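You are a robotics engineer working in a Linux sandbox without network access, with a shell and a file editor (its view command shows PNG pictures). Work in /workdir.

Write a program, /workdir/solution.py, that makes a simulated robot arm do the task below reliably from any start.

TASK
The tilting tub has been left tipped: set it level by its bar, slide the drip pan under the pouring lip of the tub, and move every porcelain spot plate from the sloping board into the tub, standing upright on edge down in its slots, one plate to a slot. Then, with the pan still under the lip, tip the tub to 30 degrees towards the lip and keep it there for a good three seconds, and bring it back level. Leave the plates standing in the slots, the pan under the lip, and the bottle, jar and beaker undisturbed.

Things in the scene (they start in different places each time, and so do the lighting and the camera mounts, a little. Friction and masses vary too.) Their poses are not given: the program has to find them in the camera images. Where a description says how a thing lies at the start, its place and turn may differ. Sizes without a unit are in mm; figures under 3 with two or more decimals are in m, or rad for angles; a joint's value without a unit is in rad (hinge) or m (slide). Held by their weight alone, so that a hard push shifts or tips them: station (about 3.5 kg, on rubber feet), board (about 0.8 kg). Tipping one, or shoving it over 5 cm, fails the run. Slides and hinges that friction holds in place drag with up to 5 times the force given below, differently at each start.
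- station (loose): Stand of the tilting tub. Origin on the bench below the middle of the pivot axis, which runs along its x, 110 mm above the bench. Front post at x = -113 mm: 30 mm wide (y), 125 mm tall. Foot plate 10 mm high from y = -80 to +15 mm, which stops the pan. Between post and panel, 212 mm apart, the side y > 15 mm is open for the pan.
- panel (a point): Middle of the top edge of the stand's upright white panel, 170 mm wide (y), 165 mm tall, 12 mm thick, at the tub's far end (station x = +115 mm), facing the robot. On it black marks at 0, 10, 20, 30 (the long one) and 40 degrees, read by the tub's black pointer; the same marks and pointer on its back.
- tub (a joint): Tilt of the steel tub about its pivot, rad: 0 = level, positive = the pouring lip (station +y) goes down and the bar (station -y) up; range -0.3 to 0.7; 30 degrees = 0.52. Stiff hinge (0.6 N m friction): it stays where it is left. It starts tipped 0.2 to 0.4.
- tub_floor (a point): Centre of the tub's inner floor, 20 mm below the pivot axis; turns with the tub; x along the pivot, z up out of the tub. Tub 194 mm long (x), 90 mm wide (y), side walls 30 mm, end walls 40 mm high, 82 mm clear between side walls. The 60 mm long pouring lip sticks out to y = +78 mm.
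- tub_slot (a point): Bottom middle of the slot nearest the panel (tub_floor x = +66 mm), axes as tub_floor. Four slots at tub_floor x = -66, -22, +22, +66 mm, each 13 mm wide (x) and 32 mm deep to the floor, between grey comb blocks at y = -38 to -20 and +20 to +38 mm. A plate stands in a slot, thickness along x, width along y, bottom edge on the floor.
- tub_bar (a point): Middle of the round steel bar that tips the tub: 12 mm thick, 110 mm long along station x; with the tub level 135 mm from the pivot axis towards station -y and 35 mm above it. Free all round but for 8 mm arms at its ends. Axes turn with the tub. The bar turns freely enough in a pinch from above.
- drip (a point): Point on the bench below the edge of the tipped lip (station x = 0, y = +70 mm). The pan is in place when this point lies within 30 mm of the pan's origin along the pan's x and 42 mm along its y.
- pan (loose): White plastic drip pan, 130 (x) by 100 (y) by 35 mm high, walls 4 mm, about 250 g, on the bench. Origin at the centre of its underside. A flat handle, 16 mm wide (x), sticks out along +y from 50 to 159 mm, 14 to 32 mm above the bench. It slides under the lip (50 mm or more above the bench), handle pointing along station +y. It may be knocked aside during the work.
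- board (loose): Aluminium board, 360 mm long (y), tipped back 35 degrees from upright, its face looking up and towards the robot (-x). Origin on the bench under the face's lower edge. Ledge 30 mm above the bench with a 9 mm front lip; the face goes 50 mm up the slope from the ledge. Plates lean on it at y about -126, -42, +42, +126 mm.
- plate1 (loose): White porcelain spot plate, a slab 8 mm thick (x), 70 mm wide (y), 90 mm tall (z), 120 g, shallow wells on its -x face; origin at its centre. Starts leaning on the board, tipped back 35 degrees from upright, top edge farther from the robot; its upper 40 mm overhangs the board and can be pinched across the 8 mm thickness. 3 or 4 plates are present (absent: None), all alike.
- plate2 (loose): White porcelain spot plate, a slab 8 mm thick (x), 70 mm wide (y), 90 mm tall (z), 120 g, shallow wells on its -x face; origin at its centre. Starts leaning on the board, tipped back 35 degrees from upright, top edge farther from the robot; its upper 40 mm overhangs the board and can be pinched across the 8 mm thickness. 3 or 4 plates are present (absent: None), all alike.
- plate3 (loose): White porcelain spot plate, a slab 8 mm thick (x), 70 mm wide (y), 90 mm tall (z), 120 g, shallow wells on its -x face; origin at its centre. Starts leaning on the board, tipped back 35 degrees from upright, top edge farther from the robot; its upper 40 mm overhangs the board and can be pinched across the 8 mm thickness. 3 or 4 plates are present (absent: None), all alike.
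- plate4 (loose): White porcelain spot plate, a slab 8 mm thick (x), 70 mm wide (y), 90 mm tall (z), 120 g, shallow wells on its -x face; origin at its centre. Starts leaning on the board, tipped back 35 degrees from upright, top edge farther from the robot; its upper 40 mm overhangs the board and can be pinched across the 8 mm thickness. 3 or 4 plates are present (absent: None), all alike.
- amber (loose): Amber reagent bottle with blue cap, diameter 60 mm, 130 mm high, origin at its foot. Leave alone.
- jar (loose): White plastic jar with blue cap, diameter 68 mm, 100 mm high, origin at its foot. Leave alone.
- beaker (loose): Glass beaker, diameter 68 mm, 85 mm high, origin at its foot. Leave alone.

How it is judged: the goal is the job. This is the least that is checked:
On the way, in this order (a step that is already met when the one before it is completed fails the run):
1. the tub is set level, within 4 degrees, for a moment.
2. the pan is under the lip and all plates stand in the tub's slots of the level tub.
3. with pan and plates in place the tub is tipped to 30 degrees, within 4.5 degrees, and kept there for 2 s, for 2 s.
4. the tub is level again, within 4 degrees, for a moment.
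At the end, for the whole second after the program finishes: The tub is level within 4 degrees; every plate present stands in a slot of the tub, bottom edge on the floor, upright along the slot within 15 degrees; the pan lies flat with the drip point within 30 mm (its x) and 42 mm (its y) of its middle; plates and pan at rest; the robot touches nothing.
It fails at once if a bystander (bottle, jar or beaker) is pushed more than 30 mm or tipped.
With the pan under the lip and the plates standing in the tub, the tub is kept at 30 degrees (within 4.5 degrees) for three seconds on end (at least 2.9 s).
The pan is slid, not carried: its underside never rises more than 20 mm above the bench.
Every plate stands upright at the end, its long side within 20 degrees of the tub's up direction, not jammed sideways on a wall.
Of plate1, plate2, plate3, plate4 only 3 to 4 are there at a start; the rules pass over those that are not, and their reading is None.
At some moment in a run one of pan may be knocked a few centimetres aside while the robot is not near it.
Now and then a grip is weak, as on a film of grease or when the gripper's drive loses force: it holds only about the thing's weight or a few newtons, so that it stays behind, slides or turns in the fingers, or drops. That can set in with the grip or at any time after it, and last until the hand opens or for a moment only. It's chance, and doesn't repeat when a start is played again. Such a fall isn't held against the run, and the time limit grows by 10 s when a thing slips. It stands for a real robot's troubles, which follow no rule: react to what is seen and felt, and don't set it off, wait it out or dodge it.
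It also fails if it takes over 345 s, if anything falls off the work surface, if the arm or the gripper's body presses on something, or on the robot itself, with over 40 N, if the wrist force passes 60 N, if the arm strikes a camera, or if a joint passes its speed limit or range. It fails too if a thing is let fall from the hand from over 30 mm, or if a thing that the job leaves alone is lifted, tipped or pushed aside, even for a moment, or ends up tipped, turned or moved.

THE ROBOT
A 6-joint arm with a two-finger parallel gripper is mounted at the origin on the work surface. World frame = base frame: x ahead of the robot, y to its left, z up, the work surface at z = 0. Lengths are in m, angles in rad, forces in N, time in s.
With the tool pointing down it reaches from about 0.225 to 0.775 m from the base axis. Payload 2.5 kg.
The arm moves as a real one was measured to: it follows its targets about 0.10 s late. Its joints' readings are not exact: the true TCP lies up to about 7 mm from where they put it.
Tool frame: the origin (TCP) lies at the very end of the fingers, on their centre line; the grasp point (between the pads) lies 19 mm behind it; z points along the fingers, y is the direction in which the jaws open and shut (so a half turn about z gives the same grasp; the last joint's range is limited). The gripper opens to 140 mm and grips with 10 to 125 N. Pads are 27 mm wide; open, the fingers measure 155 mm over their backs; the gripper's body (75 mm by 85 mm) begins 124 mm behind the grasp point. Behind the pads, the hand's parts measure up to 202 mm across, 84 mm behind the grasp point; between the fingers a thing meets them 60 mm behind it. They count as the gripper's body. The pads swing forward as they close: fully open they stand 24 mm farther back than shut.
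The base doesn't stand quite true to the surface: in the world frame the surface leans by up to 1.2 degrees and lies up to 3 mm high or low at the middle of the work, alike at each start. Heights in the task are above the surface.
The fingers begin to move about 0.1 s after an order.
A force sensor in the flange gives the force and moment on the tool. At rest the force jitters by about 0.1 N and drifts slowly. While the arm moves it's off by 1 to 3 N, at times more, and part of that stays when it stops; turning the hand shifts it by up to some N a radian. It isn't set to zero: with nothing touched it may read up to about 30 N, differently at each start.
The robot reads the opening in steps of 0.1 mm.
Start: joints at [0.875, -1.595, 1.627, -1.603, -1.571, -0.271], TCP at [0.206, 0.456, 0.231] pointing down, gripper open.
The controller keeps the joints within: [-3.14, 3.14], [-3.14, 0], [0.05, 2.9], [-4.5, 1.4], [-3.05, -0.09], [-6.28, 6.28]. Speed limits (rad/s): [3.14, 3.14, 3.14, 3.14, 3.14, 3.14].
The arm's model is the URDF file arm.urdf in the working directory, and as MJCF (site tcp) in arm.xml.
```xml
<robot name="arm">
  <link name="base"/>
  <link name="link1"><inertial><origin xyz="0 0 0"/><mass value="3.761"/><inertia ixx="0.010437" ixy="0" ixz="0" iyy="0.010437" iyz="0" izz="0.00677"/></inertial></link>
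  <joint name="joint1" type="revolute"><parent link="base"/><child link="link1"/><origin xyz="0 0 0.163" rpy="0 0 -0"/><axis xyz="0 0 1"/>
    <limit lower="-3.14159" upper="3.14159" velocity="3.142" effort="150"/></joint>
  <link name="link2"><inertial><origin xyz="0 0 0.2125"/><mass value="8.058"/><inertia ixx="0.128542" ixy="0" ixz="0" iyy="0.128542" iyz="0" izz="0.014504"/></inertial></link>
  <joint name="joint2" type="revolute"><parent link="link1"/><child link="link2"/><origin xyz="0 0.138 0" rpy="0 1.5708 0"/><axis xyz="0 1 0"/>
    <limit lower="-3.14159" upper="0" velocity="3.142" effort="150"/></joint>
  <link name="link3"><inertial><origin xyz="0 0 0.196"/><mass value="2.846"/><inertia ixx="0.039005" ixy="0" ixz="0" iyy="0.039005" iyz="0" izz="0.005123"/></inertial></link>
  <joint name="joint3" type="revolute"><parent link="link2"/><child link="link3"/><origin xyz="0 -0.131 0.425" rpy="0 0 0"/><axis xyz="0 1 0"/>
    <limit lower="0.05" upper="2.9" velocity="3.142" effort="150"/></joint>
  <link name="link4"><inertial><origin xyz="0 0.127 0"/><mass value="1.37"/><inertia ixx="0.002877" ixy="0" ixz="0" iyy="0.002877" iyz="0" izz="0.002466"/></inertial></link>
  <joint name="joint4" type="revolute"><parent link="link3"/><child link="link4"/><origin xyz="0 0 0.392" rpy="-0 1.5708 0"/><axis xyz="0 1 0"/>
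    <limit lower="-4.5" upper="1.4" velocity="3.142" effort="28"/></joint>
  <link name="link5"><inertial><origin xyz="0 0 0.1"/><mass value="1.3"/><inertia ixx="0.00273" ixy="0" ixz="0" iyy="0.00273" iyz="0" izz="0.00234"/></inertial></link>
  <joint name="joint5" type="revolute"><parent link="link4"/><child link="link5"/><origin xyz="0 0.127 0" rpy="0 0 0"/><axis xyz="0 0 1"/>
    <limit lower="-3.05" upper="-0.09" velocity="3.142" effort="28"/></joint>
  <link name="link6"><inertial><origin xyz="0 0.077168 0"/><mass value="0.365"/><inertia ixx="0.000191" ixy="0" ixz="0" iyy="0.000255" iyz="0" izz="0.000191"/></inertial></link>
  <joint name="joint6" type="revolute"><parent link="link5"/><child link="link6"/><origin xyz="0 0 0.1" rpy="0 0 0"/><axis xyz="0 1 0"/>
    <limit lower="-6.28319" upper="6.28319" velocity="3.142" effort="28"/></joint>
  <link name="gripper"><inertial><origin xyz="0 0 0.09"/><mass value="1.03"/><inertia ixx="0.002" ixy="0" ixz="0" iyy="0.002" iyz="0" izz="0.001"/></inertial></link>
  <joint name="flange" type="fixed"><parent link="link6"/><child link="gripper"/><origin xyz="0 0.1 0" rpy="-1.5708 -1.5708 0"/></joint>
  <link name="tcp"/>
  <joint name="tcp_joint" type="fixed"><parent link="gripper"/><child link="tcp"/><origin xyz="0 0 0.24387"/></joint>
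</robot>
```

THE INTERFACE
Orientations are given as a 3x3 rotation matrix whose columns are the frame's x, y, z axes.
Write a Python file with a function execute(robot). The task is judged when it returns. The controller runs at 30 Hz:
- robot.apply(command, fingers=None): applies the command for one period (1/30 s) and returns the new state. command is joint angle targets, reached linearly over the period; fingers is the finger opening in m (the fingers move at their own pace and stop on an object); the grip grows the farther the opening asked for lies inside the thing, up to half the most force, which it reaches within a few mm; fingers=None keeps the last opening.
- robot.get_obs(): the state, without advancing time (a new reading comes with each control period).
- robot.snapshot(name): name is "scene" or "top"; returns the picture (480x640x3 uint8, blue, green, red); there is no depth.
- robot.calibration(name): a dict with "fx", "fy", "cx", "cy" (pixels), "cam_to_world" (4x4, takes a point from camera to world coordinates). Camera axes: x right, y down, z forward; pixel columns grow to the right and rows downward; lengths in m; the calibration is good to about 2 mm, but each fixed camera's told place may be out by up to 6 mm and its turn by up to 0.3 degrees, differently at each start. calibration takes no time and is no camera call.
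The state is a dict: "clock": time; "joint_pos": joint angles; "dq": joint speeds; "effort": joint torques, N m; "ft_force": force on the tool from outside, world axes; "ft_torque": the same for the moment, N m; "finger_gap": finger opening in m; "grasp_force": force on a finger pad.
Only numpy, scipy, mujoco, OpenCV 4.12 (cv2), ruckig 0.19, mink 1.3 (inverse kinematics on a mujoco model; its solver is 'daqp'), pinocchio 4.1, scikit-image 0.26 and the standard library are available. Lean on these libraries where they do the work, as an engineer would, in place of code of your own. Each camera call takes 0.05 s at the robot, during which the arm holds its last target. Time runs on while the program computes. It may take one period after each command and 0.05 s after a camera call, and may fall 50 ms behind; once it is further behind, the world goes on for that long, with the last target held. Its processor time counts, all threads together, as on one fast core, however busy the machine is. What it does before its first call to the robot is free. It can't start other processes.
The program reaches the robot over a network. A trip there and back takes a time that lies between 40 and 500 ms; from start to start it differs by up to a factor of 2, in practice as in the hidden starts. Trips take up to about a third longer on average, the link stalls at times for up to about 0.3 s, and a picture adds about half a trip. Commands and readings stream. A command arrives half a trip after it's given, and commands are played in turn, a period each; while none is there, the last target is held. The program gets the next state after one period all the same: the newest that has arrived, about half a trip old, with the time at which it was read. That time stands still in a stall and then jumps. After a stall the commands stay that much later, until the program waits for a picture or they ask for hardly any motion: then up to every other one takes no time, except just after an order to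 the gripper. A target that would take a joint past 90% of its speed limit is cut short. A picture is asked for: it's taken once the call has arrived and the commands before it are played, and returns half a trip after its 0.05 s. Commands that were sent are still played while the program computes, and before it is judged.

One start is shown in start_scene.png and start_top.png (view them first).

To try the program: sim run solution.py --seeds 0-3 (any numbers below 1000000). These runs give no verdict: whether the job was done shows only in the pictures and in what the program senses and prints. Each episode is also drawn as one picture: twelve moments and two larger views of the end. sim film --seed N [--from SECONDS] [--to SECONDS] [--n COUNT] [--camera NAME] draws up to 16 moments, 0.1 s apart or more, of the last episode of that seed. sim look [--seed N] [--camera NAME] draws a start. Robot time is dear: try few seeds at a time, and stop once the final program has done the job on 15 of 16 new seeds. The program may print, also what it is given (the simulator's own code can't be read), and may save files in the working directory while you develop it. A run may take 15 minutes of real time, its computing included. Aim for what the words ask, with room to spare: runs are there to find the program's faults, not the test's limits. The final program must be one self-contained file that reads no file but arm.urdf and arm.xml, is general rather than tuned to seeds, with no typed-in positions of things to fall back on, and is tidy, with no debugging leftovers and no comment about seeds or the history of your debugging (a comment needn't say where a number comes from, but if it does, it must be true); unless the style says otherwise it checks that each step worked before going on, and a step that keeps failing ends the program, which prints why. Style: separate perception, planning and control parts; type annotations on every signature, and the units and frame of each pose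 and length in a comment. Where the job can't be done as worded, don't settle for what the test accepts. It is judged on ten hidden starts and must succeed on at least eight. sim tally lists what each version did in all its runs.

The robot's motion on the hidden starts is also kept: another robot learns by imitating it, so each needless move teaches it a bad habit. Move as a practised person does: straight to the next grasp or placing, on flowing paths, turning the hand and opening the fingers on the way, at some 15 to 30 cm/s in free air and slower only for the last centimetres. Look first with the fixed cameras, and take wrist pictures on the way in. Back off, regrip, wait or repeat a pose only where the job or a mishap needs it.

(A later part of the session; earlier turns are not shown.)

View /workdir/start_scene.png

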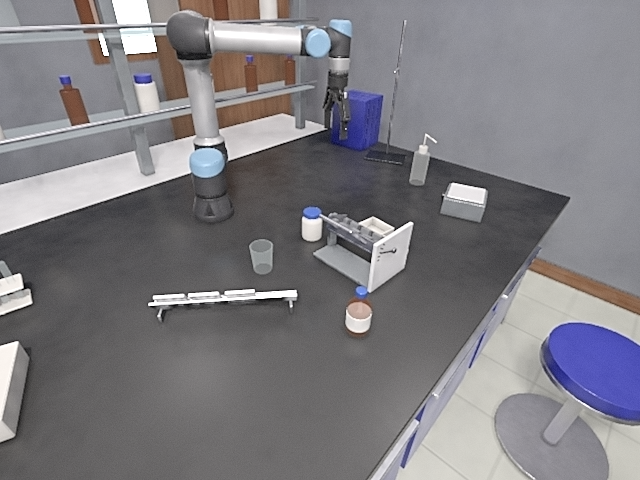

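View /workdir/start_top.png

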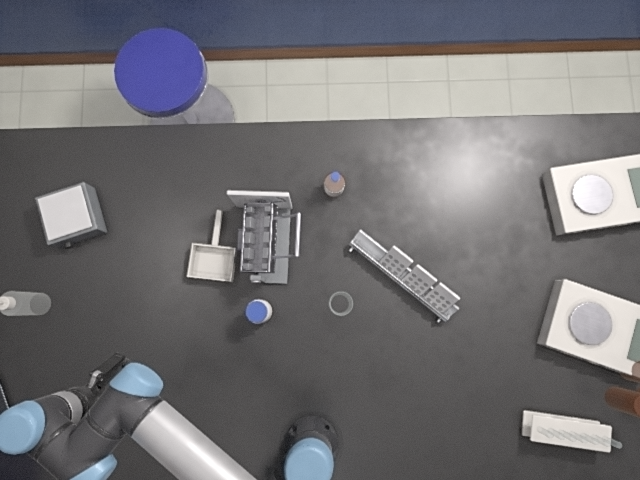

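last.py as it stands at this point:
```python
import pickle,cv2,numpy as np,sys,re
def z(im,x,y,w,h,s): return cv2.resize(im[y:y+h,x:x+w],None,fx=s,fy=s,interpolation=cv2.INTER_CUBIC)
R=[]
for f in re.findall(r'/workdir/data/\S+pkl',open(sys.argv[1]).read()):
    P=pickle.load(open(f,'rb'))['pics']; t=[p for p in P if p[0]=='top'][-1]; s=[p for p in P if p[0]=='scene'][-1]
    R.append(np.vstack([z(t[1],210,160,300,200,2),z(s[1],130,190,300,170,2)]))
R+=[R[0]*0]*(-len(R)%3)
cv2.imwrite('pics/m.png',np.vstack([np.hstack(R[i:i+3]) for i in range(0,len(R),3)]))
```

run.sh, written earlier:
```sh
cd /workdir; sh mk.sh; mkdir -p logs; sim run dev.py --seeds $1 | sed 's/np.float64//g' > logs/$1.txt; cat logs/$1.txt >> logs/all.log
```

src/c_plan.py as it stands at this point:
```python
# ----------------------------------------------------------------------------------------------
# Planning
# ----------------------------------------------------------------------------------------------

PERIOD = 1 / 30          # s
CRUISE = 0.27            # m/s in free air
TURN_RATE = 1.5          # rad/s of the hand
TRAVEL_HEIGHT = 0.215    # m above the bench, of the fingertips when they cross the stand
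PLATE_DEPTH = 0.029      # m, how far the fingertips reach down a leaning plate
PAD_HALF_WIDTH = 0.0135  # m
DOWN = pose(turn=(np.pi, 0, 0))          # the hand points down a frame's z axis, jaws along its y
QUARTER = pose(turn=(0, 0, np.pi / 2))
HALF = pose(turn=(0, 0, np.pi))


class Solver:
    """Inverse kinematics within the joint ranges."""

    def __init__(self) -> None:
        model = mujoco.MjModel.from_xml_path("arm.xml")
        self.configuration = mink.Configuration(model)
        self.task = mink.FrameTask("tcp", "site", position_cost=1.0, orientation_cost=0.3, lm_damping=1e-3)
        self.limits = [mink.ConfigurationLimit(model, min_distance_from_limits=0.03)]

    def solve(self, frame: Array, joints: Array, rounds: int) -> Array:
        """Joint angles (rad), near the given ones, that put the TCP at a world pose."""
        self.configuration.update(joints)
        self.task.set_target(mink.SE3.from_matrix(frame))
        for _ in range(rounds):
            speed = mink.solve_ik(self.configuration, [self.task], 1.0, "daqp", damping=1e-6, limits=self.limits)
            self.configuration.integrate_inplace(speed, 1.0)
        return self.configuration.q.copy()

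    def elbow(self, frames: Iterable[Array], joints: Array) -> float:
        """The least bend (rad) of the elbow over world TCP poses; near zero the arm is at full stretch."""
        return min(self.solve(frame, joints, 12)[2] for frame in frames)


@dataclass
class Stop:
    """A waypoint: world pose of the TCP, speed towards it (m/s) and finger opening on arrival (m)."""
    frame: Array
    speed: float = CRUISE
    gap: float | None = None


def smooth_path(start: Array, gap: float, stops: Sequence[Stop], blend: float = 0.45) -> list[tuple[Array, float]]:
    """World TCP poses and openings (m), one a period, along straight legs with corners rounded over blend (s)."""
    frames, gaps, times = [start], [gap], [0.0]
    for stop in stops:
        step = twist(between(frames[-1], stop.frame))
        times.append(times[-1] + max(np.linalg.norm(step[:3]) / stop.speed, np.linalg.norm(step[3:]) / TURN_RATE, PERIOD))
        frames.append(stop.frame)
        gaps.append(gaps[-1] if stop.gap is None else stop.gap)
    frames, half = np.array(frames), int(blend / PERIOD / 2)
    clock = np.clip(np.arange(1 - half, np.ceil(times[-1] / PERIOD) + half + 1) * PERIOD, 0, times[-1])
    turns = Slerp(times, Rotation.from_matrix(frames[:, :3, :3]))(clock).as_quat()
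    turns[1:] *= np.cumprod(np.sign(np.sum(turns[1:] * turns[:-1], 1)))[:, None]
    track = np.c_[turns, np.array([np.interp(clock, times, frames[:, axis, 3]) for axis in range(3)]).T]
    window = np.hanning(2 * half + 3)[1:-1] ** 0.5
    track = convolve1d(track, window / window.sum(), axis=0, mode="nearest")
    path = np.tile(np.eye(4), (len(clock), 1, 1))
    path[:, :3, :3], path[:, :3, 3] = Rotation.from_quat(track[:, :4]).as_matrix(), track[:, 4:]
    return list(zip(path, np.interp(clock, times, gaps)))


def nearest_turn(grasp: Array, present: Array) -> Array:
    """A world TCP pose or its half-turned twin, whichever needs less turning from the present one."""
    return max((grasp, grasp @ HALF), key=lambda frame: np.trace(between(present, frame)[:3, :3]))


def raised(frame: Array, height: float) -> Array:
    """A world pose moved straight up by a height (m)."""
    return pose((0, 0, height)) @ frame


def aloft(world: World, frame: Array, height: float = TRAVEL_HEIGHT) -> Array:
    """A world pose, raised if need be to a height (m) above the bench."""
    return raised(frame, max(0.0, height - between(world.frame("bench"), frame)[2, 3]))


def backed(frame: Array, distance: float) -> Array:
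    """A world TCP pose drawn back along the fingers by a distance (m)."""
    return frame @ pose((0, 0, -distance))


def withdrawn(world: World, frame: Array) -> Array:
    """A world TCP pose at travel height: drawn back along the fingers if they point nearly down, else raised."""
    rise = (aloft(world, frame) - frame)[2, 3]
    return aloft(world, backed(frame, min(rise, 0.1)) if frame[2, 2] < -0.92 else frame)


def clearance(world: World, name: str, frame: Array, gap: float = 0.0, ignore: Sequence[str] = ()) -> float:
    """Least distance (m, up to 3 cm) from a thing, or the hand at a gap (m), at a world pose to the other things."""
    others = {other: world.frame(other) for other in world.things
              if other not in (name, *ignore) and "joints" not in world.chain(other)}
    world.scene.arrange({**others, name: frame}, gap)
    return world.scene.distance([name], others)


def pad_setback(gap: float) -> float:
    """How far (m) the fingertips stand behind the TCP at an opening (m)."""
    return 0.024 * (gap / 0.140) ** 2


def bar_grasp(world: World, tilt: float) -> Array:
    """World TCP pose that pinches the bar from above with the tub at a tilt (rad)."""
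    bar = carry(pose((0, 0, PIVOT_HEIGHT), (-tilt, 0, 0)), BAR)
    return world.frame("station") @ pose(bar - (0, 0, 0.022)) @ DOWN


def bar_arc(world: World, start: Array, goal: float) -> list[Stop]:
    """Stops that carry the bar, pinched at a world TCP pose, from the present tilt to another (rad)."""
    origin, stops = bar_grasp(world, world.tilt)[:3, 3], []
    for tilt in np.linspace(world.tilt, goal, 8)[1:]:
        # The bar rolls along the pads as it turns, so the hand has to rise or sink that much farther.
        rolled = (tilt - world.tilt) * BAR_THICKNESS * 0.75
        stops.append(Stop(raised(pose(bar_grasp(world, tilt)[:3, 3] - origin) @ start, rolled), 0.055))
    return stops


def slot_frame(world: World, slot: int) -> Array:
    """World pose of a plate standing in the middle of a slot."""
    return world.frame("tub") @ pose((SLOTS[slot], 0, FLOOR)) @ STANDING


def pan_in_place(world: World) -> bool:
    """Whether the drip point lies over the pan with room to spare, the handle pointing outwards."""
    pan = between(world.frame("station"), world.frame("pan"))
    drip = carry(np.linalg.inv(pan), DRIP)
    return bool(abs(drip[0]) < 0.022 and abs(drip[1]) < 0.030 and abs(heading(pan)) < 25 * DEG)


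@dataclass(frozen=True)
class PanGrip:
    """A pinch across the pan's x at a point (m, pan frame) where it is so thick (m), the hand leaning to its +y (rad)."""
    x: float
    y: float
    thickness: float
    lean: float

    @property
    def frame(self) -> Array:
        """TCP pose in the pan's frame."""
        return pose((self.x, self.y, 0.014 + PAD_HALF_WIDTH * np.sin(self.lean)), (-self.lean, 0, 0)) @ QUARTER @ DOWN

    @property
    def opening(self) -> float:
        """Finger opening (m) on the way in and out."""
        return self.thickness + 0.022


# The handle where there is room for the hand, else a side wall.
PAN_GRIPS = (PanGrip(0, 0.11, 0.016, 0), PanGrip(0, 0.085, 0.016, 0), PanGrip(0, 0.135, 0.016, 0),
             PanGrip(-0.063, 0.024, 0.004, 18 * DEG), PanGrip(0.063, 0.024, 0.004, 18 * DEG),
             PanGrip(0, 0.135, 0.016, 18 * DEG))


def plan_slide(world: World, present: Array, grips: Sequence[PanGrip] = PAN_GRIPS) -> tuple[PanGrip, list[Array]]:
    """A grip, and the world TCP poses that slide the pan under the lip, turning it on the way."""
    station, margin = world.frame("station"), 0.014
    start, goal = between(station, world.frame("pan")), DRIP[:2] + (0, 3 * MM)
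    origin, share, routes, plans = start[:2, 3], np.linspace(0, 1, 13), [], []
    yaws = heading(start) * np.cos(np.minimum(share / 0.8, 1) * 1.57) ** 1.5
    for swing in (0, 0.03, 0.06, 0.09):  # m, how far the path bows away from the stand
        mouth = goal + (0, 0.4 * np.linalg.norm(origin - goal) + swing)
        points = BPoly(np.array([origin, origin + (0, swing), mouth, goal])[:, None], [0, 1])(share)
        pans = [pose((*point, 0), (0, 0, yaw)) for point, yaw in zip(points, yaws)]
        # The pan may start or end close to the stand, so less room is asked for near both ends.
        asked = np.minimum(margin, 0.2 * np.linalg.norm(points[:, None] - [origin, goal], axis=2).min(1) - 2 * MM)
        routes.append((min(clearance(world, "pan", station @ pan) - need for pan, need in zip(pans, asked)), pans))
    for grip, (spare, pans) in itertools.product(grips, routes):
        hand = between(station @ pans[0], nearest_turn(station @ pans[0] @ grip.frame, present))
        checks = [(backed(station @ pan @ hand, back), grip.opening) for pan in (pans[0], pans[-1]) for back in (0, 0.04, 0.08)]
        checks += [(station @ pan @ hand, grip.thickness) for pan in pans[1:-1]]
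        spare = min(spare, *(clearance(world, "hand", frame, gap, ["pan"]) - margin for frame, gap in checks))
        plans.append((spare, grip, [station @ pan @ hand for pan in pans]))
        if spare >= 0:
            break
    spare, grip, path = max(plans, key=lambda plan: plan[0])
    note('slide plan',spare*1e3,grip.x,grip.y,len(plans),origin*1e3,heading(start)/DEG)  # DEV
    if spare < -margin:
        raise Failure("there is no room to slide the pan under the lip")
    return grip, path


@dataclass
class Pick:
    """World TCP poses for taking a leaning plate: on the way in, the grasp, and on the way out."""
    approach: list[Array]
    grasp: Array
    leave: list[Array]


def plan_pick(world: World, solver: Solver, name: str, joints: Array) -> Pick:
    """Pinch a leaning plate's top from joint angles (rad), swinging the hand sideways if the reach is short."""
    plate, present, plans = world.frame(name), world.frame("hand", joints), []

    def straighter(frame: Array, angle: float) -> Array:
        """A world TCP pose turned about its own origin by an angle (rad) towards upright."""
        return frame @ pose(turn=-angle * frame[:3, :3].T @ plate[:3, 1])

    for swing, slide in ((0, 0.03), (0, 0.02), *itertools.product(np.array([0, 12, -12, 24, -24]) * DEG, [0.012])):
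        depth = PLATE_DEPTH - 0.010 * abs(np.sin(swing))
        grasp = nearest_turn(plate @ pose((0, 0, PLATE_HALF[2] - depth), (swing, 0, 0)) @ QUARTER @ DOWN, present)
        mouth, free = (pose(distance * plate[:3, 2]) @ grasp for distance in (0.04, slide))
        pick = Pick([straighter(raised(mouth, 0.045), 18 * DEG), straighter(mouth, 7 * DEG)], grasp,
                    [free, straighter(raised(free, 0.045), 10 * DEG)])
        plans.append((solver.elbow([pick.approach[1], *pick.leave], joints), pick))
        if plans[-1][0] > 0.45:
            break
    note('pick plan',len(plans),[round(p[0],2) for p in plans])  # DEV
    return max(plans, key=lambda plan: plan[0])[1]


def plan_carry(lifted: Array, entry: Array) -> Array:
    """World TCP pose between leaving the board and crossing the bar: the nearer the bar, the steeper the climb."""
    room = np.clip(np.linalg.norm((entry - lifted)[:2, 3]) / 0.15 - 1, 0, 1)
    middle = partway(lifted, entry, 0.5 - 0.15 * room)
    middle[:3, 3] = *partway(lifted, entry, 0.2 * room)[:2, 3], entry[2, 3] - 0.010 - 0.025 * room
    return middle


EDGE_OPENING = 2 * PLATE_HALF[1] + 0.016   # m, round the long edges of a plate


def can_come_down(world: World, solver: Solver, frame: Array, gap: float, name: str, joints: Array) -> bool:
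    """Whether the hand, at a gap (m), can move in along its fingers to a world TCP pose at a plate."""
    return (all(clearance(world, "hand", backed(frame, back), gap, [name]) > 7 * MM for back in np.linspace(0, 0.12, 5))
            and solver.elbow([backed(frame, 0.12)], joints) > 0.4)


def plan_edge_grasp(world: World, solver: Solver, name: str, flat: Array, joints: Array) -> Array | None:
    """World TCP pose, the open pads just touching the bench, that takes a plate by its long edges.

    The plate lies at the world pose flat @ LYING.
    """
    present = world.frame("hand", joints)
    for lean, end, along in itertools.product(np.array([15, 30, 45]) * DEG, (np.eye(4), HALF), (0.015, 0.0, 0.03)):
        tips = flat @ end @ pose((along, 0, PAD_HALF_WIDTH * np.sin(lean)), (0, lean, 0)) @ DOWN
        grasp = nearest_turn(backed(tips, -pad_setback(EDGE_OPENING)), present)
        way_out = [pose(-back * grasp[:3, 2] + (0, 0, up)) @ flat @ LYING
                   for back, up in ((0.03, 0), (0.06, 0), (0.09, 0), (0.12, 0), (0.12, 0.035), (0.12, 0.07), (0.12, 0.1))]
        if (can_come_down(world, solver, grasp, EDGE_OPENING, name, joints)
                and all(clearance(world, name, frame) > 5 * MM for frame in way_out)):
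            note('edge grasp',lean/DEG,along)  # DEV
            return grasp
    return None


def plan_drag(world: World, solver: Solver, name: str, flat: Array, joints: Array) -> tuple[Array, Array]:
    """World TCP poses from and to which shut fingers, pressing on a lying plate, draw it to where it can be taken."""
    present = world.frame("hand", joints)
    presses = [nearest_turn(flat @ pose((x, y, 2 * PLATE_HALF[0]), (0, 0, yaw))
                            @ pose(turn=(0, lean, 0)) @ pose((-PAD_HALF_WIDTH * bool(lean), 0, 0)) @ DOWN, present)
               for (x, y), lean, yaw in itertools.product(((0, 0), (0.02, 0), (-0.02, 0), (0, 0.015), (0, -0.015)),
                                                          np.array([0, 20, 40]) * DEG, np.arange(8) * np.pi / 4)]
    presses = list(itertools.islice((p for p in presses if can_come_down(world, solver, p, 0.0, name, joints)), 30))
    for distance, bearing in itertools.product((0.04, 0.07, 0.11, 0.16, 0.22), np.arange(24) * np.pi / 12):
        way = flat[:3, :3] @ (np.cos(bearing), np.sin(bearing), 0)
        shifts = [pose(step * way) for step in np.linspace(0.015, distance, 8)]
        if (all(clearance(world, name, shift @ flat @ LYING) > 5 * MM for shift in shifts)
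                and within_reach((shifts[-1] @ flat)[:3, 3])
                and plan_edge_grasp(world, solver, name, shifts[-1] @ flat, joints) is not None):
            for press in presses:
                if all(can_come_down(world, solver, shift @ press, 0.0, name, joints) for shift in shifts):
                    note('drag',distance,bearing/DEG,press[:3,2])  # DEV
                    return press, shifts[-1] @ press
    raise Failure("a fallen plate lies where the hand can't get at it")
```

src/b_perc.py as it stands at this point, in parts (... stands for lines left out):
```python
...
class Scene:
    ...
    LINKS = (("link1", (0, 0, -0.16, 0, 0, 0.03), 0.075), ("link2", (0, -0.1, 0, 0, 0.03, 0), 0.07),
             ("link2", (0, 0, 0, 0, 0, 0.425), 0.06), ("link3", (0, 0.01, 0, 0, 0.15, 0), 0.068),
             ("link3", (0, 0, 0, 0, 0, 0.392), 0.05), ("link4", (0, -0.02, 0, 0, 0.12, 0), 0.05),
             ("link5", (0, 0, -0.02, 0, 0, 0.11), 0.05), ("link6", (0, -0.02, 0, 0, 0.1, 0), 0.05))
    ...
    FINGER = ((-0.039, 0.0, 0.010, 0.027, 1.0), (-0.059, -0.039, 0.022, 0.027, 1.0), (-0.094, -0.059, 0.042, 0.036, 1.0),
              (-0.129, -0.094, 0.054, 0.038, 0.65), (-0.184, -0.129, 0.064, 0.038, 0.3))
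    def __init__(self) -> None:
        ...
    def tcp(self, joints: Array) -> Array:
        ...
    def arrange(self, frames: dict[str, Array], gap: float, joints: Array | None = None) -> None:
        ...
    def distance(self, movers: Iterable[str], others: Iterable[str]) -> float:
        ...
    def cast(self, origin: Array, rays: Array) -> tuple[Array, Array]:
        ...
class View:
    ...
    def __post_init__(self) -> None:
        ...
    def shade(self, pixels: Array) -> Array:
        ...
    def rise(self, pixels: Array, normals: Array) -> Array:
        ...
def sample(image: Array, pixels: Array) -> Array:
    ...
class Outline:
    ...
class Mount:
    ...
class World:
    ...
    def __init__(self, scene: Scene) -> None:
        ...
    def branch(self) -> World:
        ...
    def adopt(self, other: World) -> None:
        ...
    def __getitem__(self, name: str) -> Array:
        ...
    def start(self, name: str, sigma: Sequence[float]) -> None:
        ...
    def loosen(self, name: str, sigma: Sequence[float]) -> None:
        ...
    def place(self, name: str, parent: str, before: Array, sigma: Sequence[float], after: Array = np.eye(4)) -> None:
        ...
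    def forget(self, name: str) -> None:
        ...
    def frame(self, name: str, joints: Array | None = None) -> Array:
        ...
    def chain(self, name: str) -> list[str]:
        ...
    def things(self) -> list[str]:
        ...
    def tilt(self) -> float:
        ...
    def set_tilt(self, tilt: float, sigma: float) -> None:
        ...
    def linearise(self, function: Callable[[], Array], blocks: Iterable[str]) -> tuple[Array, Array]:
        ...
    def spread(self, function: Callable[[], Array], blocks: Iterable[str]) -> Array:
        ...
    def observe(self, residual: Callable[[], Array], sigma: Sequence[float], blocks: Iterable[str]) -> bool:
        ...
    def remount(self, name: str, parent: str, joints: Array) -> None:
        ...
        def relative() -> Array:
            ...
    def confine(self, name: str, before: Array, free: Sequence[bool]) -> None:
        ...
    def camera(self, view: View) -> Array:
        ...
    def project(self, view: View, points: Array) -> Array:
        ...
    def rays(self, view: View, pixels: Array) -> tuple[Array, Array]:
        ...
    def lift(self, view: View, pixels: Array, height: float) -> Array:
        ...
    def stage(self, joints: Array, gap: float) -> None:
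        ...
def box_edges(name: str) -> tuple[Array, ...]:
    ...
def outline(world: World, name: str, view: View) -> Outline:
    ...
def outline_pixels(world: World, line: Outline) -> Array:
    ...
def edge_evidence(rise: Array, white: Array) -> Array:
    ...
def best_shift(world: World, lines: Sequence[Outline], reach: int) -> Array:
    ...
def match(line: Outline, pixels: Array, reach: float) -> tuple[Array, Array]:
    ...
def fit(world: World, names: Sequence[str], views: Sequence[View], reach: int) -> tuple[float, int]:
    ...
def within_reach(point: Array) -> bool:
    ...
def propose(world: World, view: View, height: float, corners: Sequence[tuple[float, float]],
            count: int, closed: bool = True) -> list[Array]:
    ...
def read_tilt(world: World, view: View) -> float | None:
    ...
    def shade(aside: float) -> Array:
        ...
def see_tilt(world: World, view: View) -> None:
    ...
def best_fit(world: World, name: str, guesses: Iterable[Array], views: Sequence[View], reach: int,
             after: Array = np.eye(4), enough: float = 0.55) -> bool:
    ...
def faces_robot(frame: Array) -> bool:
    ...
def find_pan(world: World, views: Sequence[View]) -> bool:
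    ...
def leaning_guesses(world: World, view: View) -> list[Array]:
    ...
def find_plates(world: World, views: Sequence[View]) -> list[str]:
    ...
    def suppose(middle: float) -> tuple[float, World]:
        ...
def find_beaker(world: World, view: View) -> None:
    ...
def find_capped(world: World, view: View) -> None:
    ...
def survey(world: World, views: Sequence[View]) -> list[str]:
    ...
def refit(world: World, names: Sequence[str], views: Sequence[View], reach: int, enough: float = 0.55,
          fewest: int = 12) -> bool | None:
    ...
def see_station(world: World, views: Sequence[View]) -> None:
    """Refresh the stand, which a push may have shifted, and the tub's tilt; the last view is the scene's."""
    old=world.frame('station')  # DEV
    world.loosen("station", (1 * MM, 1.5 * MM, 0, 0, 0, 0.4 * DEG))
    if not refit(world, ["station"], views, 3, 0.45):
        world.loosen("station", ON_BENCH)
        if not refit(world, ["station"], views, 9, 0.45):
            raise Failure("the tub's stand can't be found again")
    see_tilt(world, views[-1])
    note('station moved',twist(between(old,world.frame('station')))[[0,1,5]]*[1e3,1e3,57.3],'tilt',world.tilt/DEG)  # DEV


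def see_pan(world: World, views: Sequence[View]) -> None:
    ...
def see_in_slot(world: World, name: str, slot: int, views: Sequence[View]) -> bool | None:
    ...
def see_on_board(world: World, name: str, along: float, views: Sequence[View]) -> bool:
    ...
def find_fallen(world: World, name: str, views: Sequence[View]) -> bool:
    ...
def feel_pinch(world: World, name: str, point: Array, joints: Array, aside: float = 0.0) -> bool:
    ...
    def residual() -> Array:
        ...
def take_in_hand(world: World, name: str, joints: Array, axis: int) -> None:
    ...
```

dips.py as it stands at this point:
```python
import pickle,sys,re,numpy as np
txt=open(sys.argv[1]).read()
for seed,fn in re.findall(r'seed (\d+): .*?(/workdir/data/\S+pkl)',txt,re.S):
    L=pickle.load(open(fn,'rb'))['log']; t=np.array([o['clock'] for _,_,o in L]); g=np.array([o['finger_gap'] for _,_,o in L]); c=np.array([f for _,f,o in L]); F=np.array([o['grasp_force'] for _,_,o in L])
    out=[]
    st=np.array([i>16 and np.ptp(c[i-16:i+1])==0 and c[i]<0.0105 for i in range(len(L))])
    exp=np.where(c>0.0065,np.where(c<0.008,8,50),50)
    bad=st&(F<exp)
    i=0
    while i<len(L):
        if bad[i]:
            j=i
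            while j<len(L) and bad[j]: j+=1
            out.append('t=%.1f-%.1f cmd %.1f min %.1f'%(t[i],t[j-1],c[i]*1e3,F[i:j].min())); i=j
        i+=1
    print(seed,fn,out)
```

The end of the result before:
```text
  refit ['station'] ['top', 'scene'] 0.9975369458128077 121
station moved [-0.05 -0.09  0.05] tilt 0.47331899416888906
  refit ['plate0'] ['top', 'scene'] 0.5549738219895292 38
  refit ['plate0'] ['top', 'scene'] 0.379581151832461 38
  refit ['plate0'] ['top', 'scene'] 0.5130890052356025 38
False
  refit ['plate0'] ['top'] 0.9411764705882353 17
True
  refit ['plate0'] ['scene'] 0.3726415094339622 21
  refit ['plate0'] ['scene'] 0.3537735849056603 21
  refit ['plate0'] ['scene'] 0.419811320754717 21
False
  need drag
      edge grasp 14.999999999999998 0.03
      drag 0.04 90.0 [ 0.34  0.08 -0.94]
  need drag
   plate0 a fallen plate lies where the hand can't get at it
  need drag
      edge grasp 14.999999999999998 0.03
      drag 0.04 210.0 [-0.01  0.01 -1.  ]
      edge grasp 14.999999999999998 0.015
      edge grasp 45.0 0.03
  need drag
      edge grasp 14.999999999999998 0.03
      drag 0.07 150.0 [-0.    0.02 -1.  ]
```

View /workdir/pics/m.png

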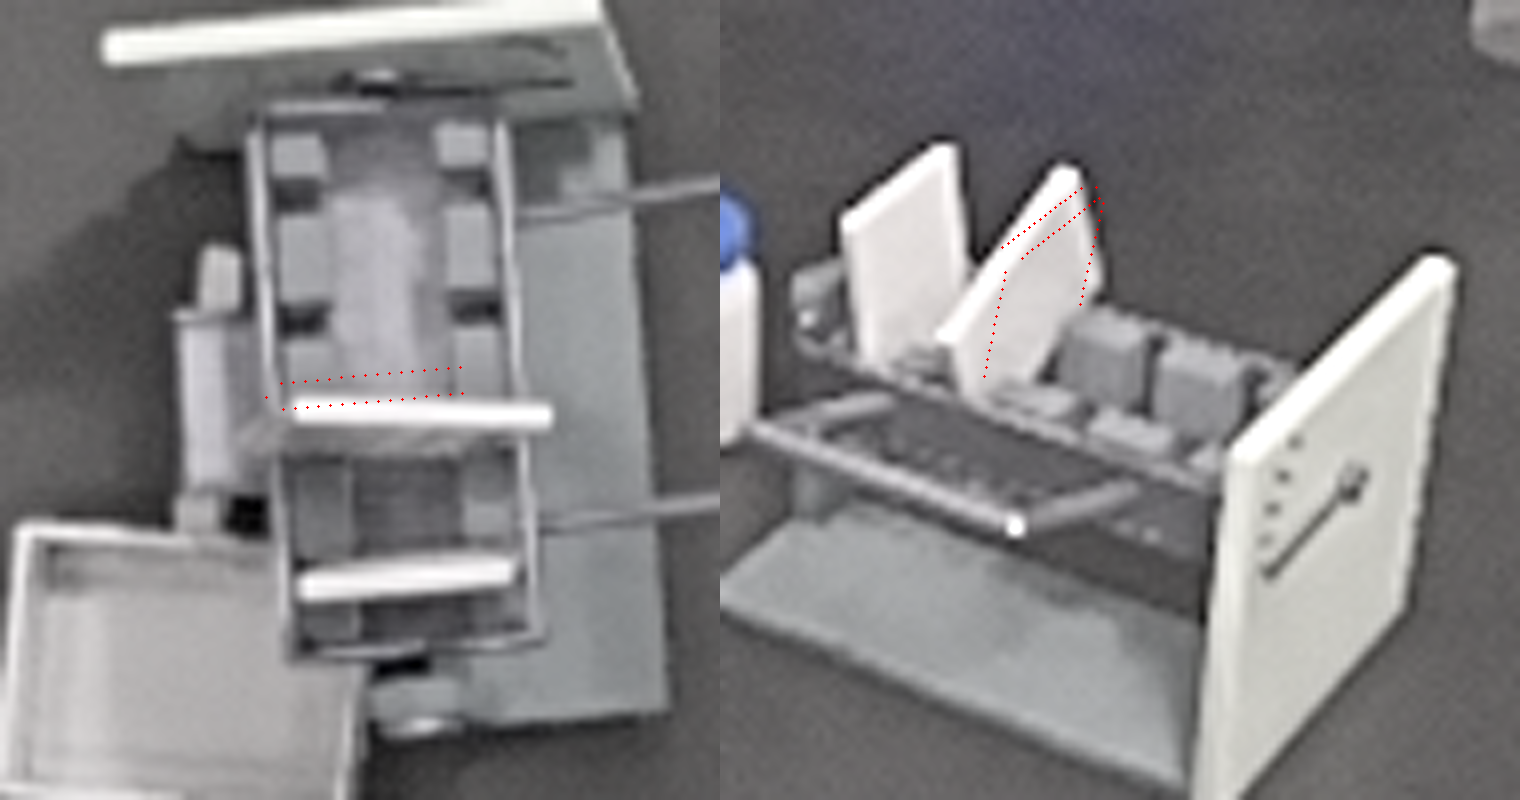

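```bash
cd /workdir; cat > sm.sh <<'E'
grep -E -e '^seed .*(ran|stopped)' -e peaks -e Trying -e slipped -e Done -e Stopped -e Error -e 'tilt' -e contact -e 'carry st' -e found -e 'bar load' -e 'slide plan' -e 'slotted' $1 | sed -e 's/(forces.*limit)//' -e 's/station moved//' | cut -c1-110 | awk '/^seed/{printf "\n%s\n",$0;next} /contact/{printf " C(%s %s %.1f)",substr($3,1,1),$4,$5;next} /slotted/{sub(/.*slotted plate. /,"");printf " S%s",$0;next} /\] tilt/{printf " T%.1f",$NF;next} {printf "\n%s",$0}'; echo; python dips.py $1
E
sed -i 's/exp=np.where(c>0.0065,np.where(c<0.008,8,50),50)/exp=np.where(c>0.0065,np.where(c<0.008,10,26),40)/' dips.py
sh run.sh 20-27; sh sm.sh logs/20-27.txt; python last.py logs/20-27.txt
```

View /workdir/pics/m.png

```text

seed 20: ran (59.0 s, 1.88 s of it while the program computed)

  peaks : {'wrist_N': 35.44, 'joint_speed': 0.55} T1.1
    [9.6] slide plan 9.997 0 0.11 1 [-189.71  255.15] -103.102 C(T 0.0 2.5) S[ 1.48 -0.24 44.99] C(T 0.0 0.8) S[ 0.83 -1.89 44.99] C(T 0.0 0.2) S[ 0.97 -0.45 44.84] T29.7 T29.4 T1.4 T0.9
    Done.
seed 21: ran (68.33 s, 1.75 s of it while the program computed)

  peaks : {'wrist_N': 23.9, 'joint_speed': 0.55} T1.5
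    [8.6] slide plan 9.998 0 0.11 1 [-96.54 183.16] -77.726 C(T 0.0 0.7) S[-0.43  0.13 45.  ] C(T 0.0 0.5) S[ 0.13 -2.95 44.99] C(T 0.0 0.1) S[ 0.39  1.5  45.  ] C(T 0.0 0.2) S[ 0.87  0.34 45.24] T30.2 T30.3 T1.8 T-0.2 T-0.4
    Done.
seed 22: ran (60.6 s, 1.85 s of it while the program computed)

  peaks : {'wrist_N': 20.9, 'joint_speed': 0.55} T1.6
    [10.1] slide plan 9.998 0 0.11 1 [-29.2 230.4] -88.967 C(T 0.0 1.1) S[-0.75  0.   44.99] C(T 0.0 0.7) S[ 0.13 -0.01 45.  ] C(T 0.0 1.3) S[ 0.2   0.95 44.96] T29.5 T29.5 T1.6 T1.6
    Done.
seed 23: ran (79.28 s, 3.02 s of it while the program computed)

  peaks : {'wrist_N': 20.84, 'joint_speed': 0.58} T1.8 T0.2
    [9.3] slide plan 9.998 0 0.11 1 [-75.22 166.14] -71.671 C(T 0.0 3.1) S[-0.78  0.   45.  ] C(T 0.0 6.2) S[ 0.23 -0.89 44.99] C(T 0.0 1.6) S[ 1.02  0.44 45.  ]
    [48.4] carry stopped [ -49.61 -545.29   96.94] 17.434 0.017
    Trying to put a plate in the tub: the plate slipped. C(T 0.0 1.2)
    [57.2] slide plan 4.904 0 0.11 1 [-44.53  73.33] 4.957 S[ 1.17  0.6  45.18] T29.3 T29.4 T2.1 T0.2 T-0.1
    Done.
seed 24: ran (74.54 s, 2.67 s of it while the program computed)

  peaks : {'wrist_N': 18.33, 'joint_speed': 0.58} T-0.0
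    [8.1] slide plan 9.998 0 0.11 1 [-92.88 231.08] -72.064 C(T 0.0 -0.3) S[-1.01 -0.24 44.99] C(T 0.0 0.9) S[ 0.52  1.07 45.  ] C(T 0.0 0.9) S[ 0.82  2.35 45.  ] C(T 0.0 0.9)
    [51.6] slide plan 10.0 0 0.11 1 [-62.2   99.45] 6.911 S[ 0.83  1.09 45.08] T31.0 T31.6 T0.6 T-0.5
    Done.
seed 25: ran (70.01 s, 1.78 s of it while the program computed)

  peaks : {'wrist_N': 16.77, 'joint_speed': 0.55} T1.3
    [9.0] slide plan 9.998 0 0.11 1 [-200.53  240.53] -94.348 C(T 0.0 2.7) S[ 0.52 -0.82 45.  ] C(T 0.0 1.1) S[ 0.59  1.58 45.  ] C(T 0.0 0.8) S[ 0.54 -0.93 45.  ] C(T 0.0 0.7) S[ 0.35  0.46 45.06] T29.1 T29.2 T2.6 T0.4 T-0.3
    Done.
seed 26: ran (81.93 s, 2.51 s of it while the program computed)

  peaks : {'wrist_N': 17.57, 'joint_speed': 0.49} T2.2 T-2.7 T1.5
    [10.8] slide plan 9.998 0 0.11 1 [-89.4  280.69] -88.581 C(F 0.0 -2.2) S[-2.1   1.34 44.98] C(T 0.0 -2.0) S[-0.33 -1.26 44.99] C(T 0.0 -0.7) S[-0.27 -2.52 44.99] C(T 0.0 -0.5)
    [58.3] slide plan 2.105 0 0.11 1 [38.   66.88] -1.579 S[ 0.22  0.61 45.03] T28.4 T28.7 T2.3 T0.2 T1.7
    Done.
seed 27: ran (59.42 s, 1.55 s of it while the program computed)

  peaks : {'wrist_N': 32.47, 'joint_speed': 0.56} T1.3
    [9.0] slide plan 9.998 0 0.11 1 [-40.34 291.77] -96.61 C(T 0.0 3.0) S[ 1.01 -0.51 45.  ] C(T 0.0 1.4) S[ 0.79 -2.31 44.99] C(T 0.0 0.8) S[ 0.71  0.48 44.95] T29.8 T29.9 T1.0 T0.6
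    Done.
20 /workdir/data/r_210816_169.pkl []
21 /workdir/data/r_211008_172.pkl []
22 /workdir/data/r_210822_171.pkl []
23 /workdir/data/r_211222_170.pkl ['t=48.4-48.5 cmd 2.0 min 11.2']
24 /workdir/data/r_211800_577.pkl ['t=13.2-14.9 cmd 10.0 min 11.3']
25 /workdir/data/r_211735_580.pkl []
26 /workdir/data/r_212117_452.pkl []
27 /workdir/data/r_211928_532.pkl []
```

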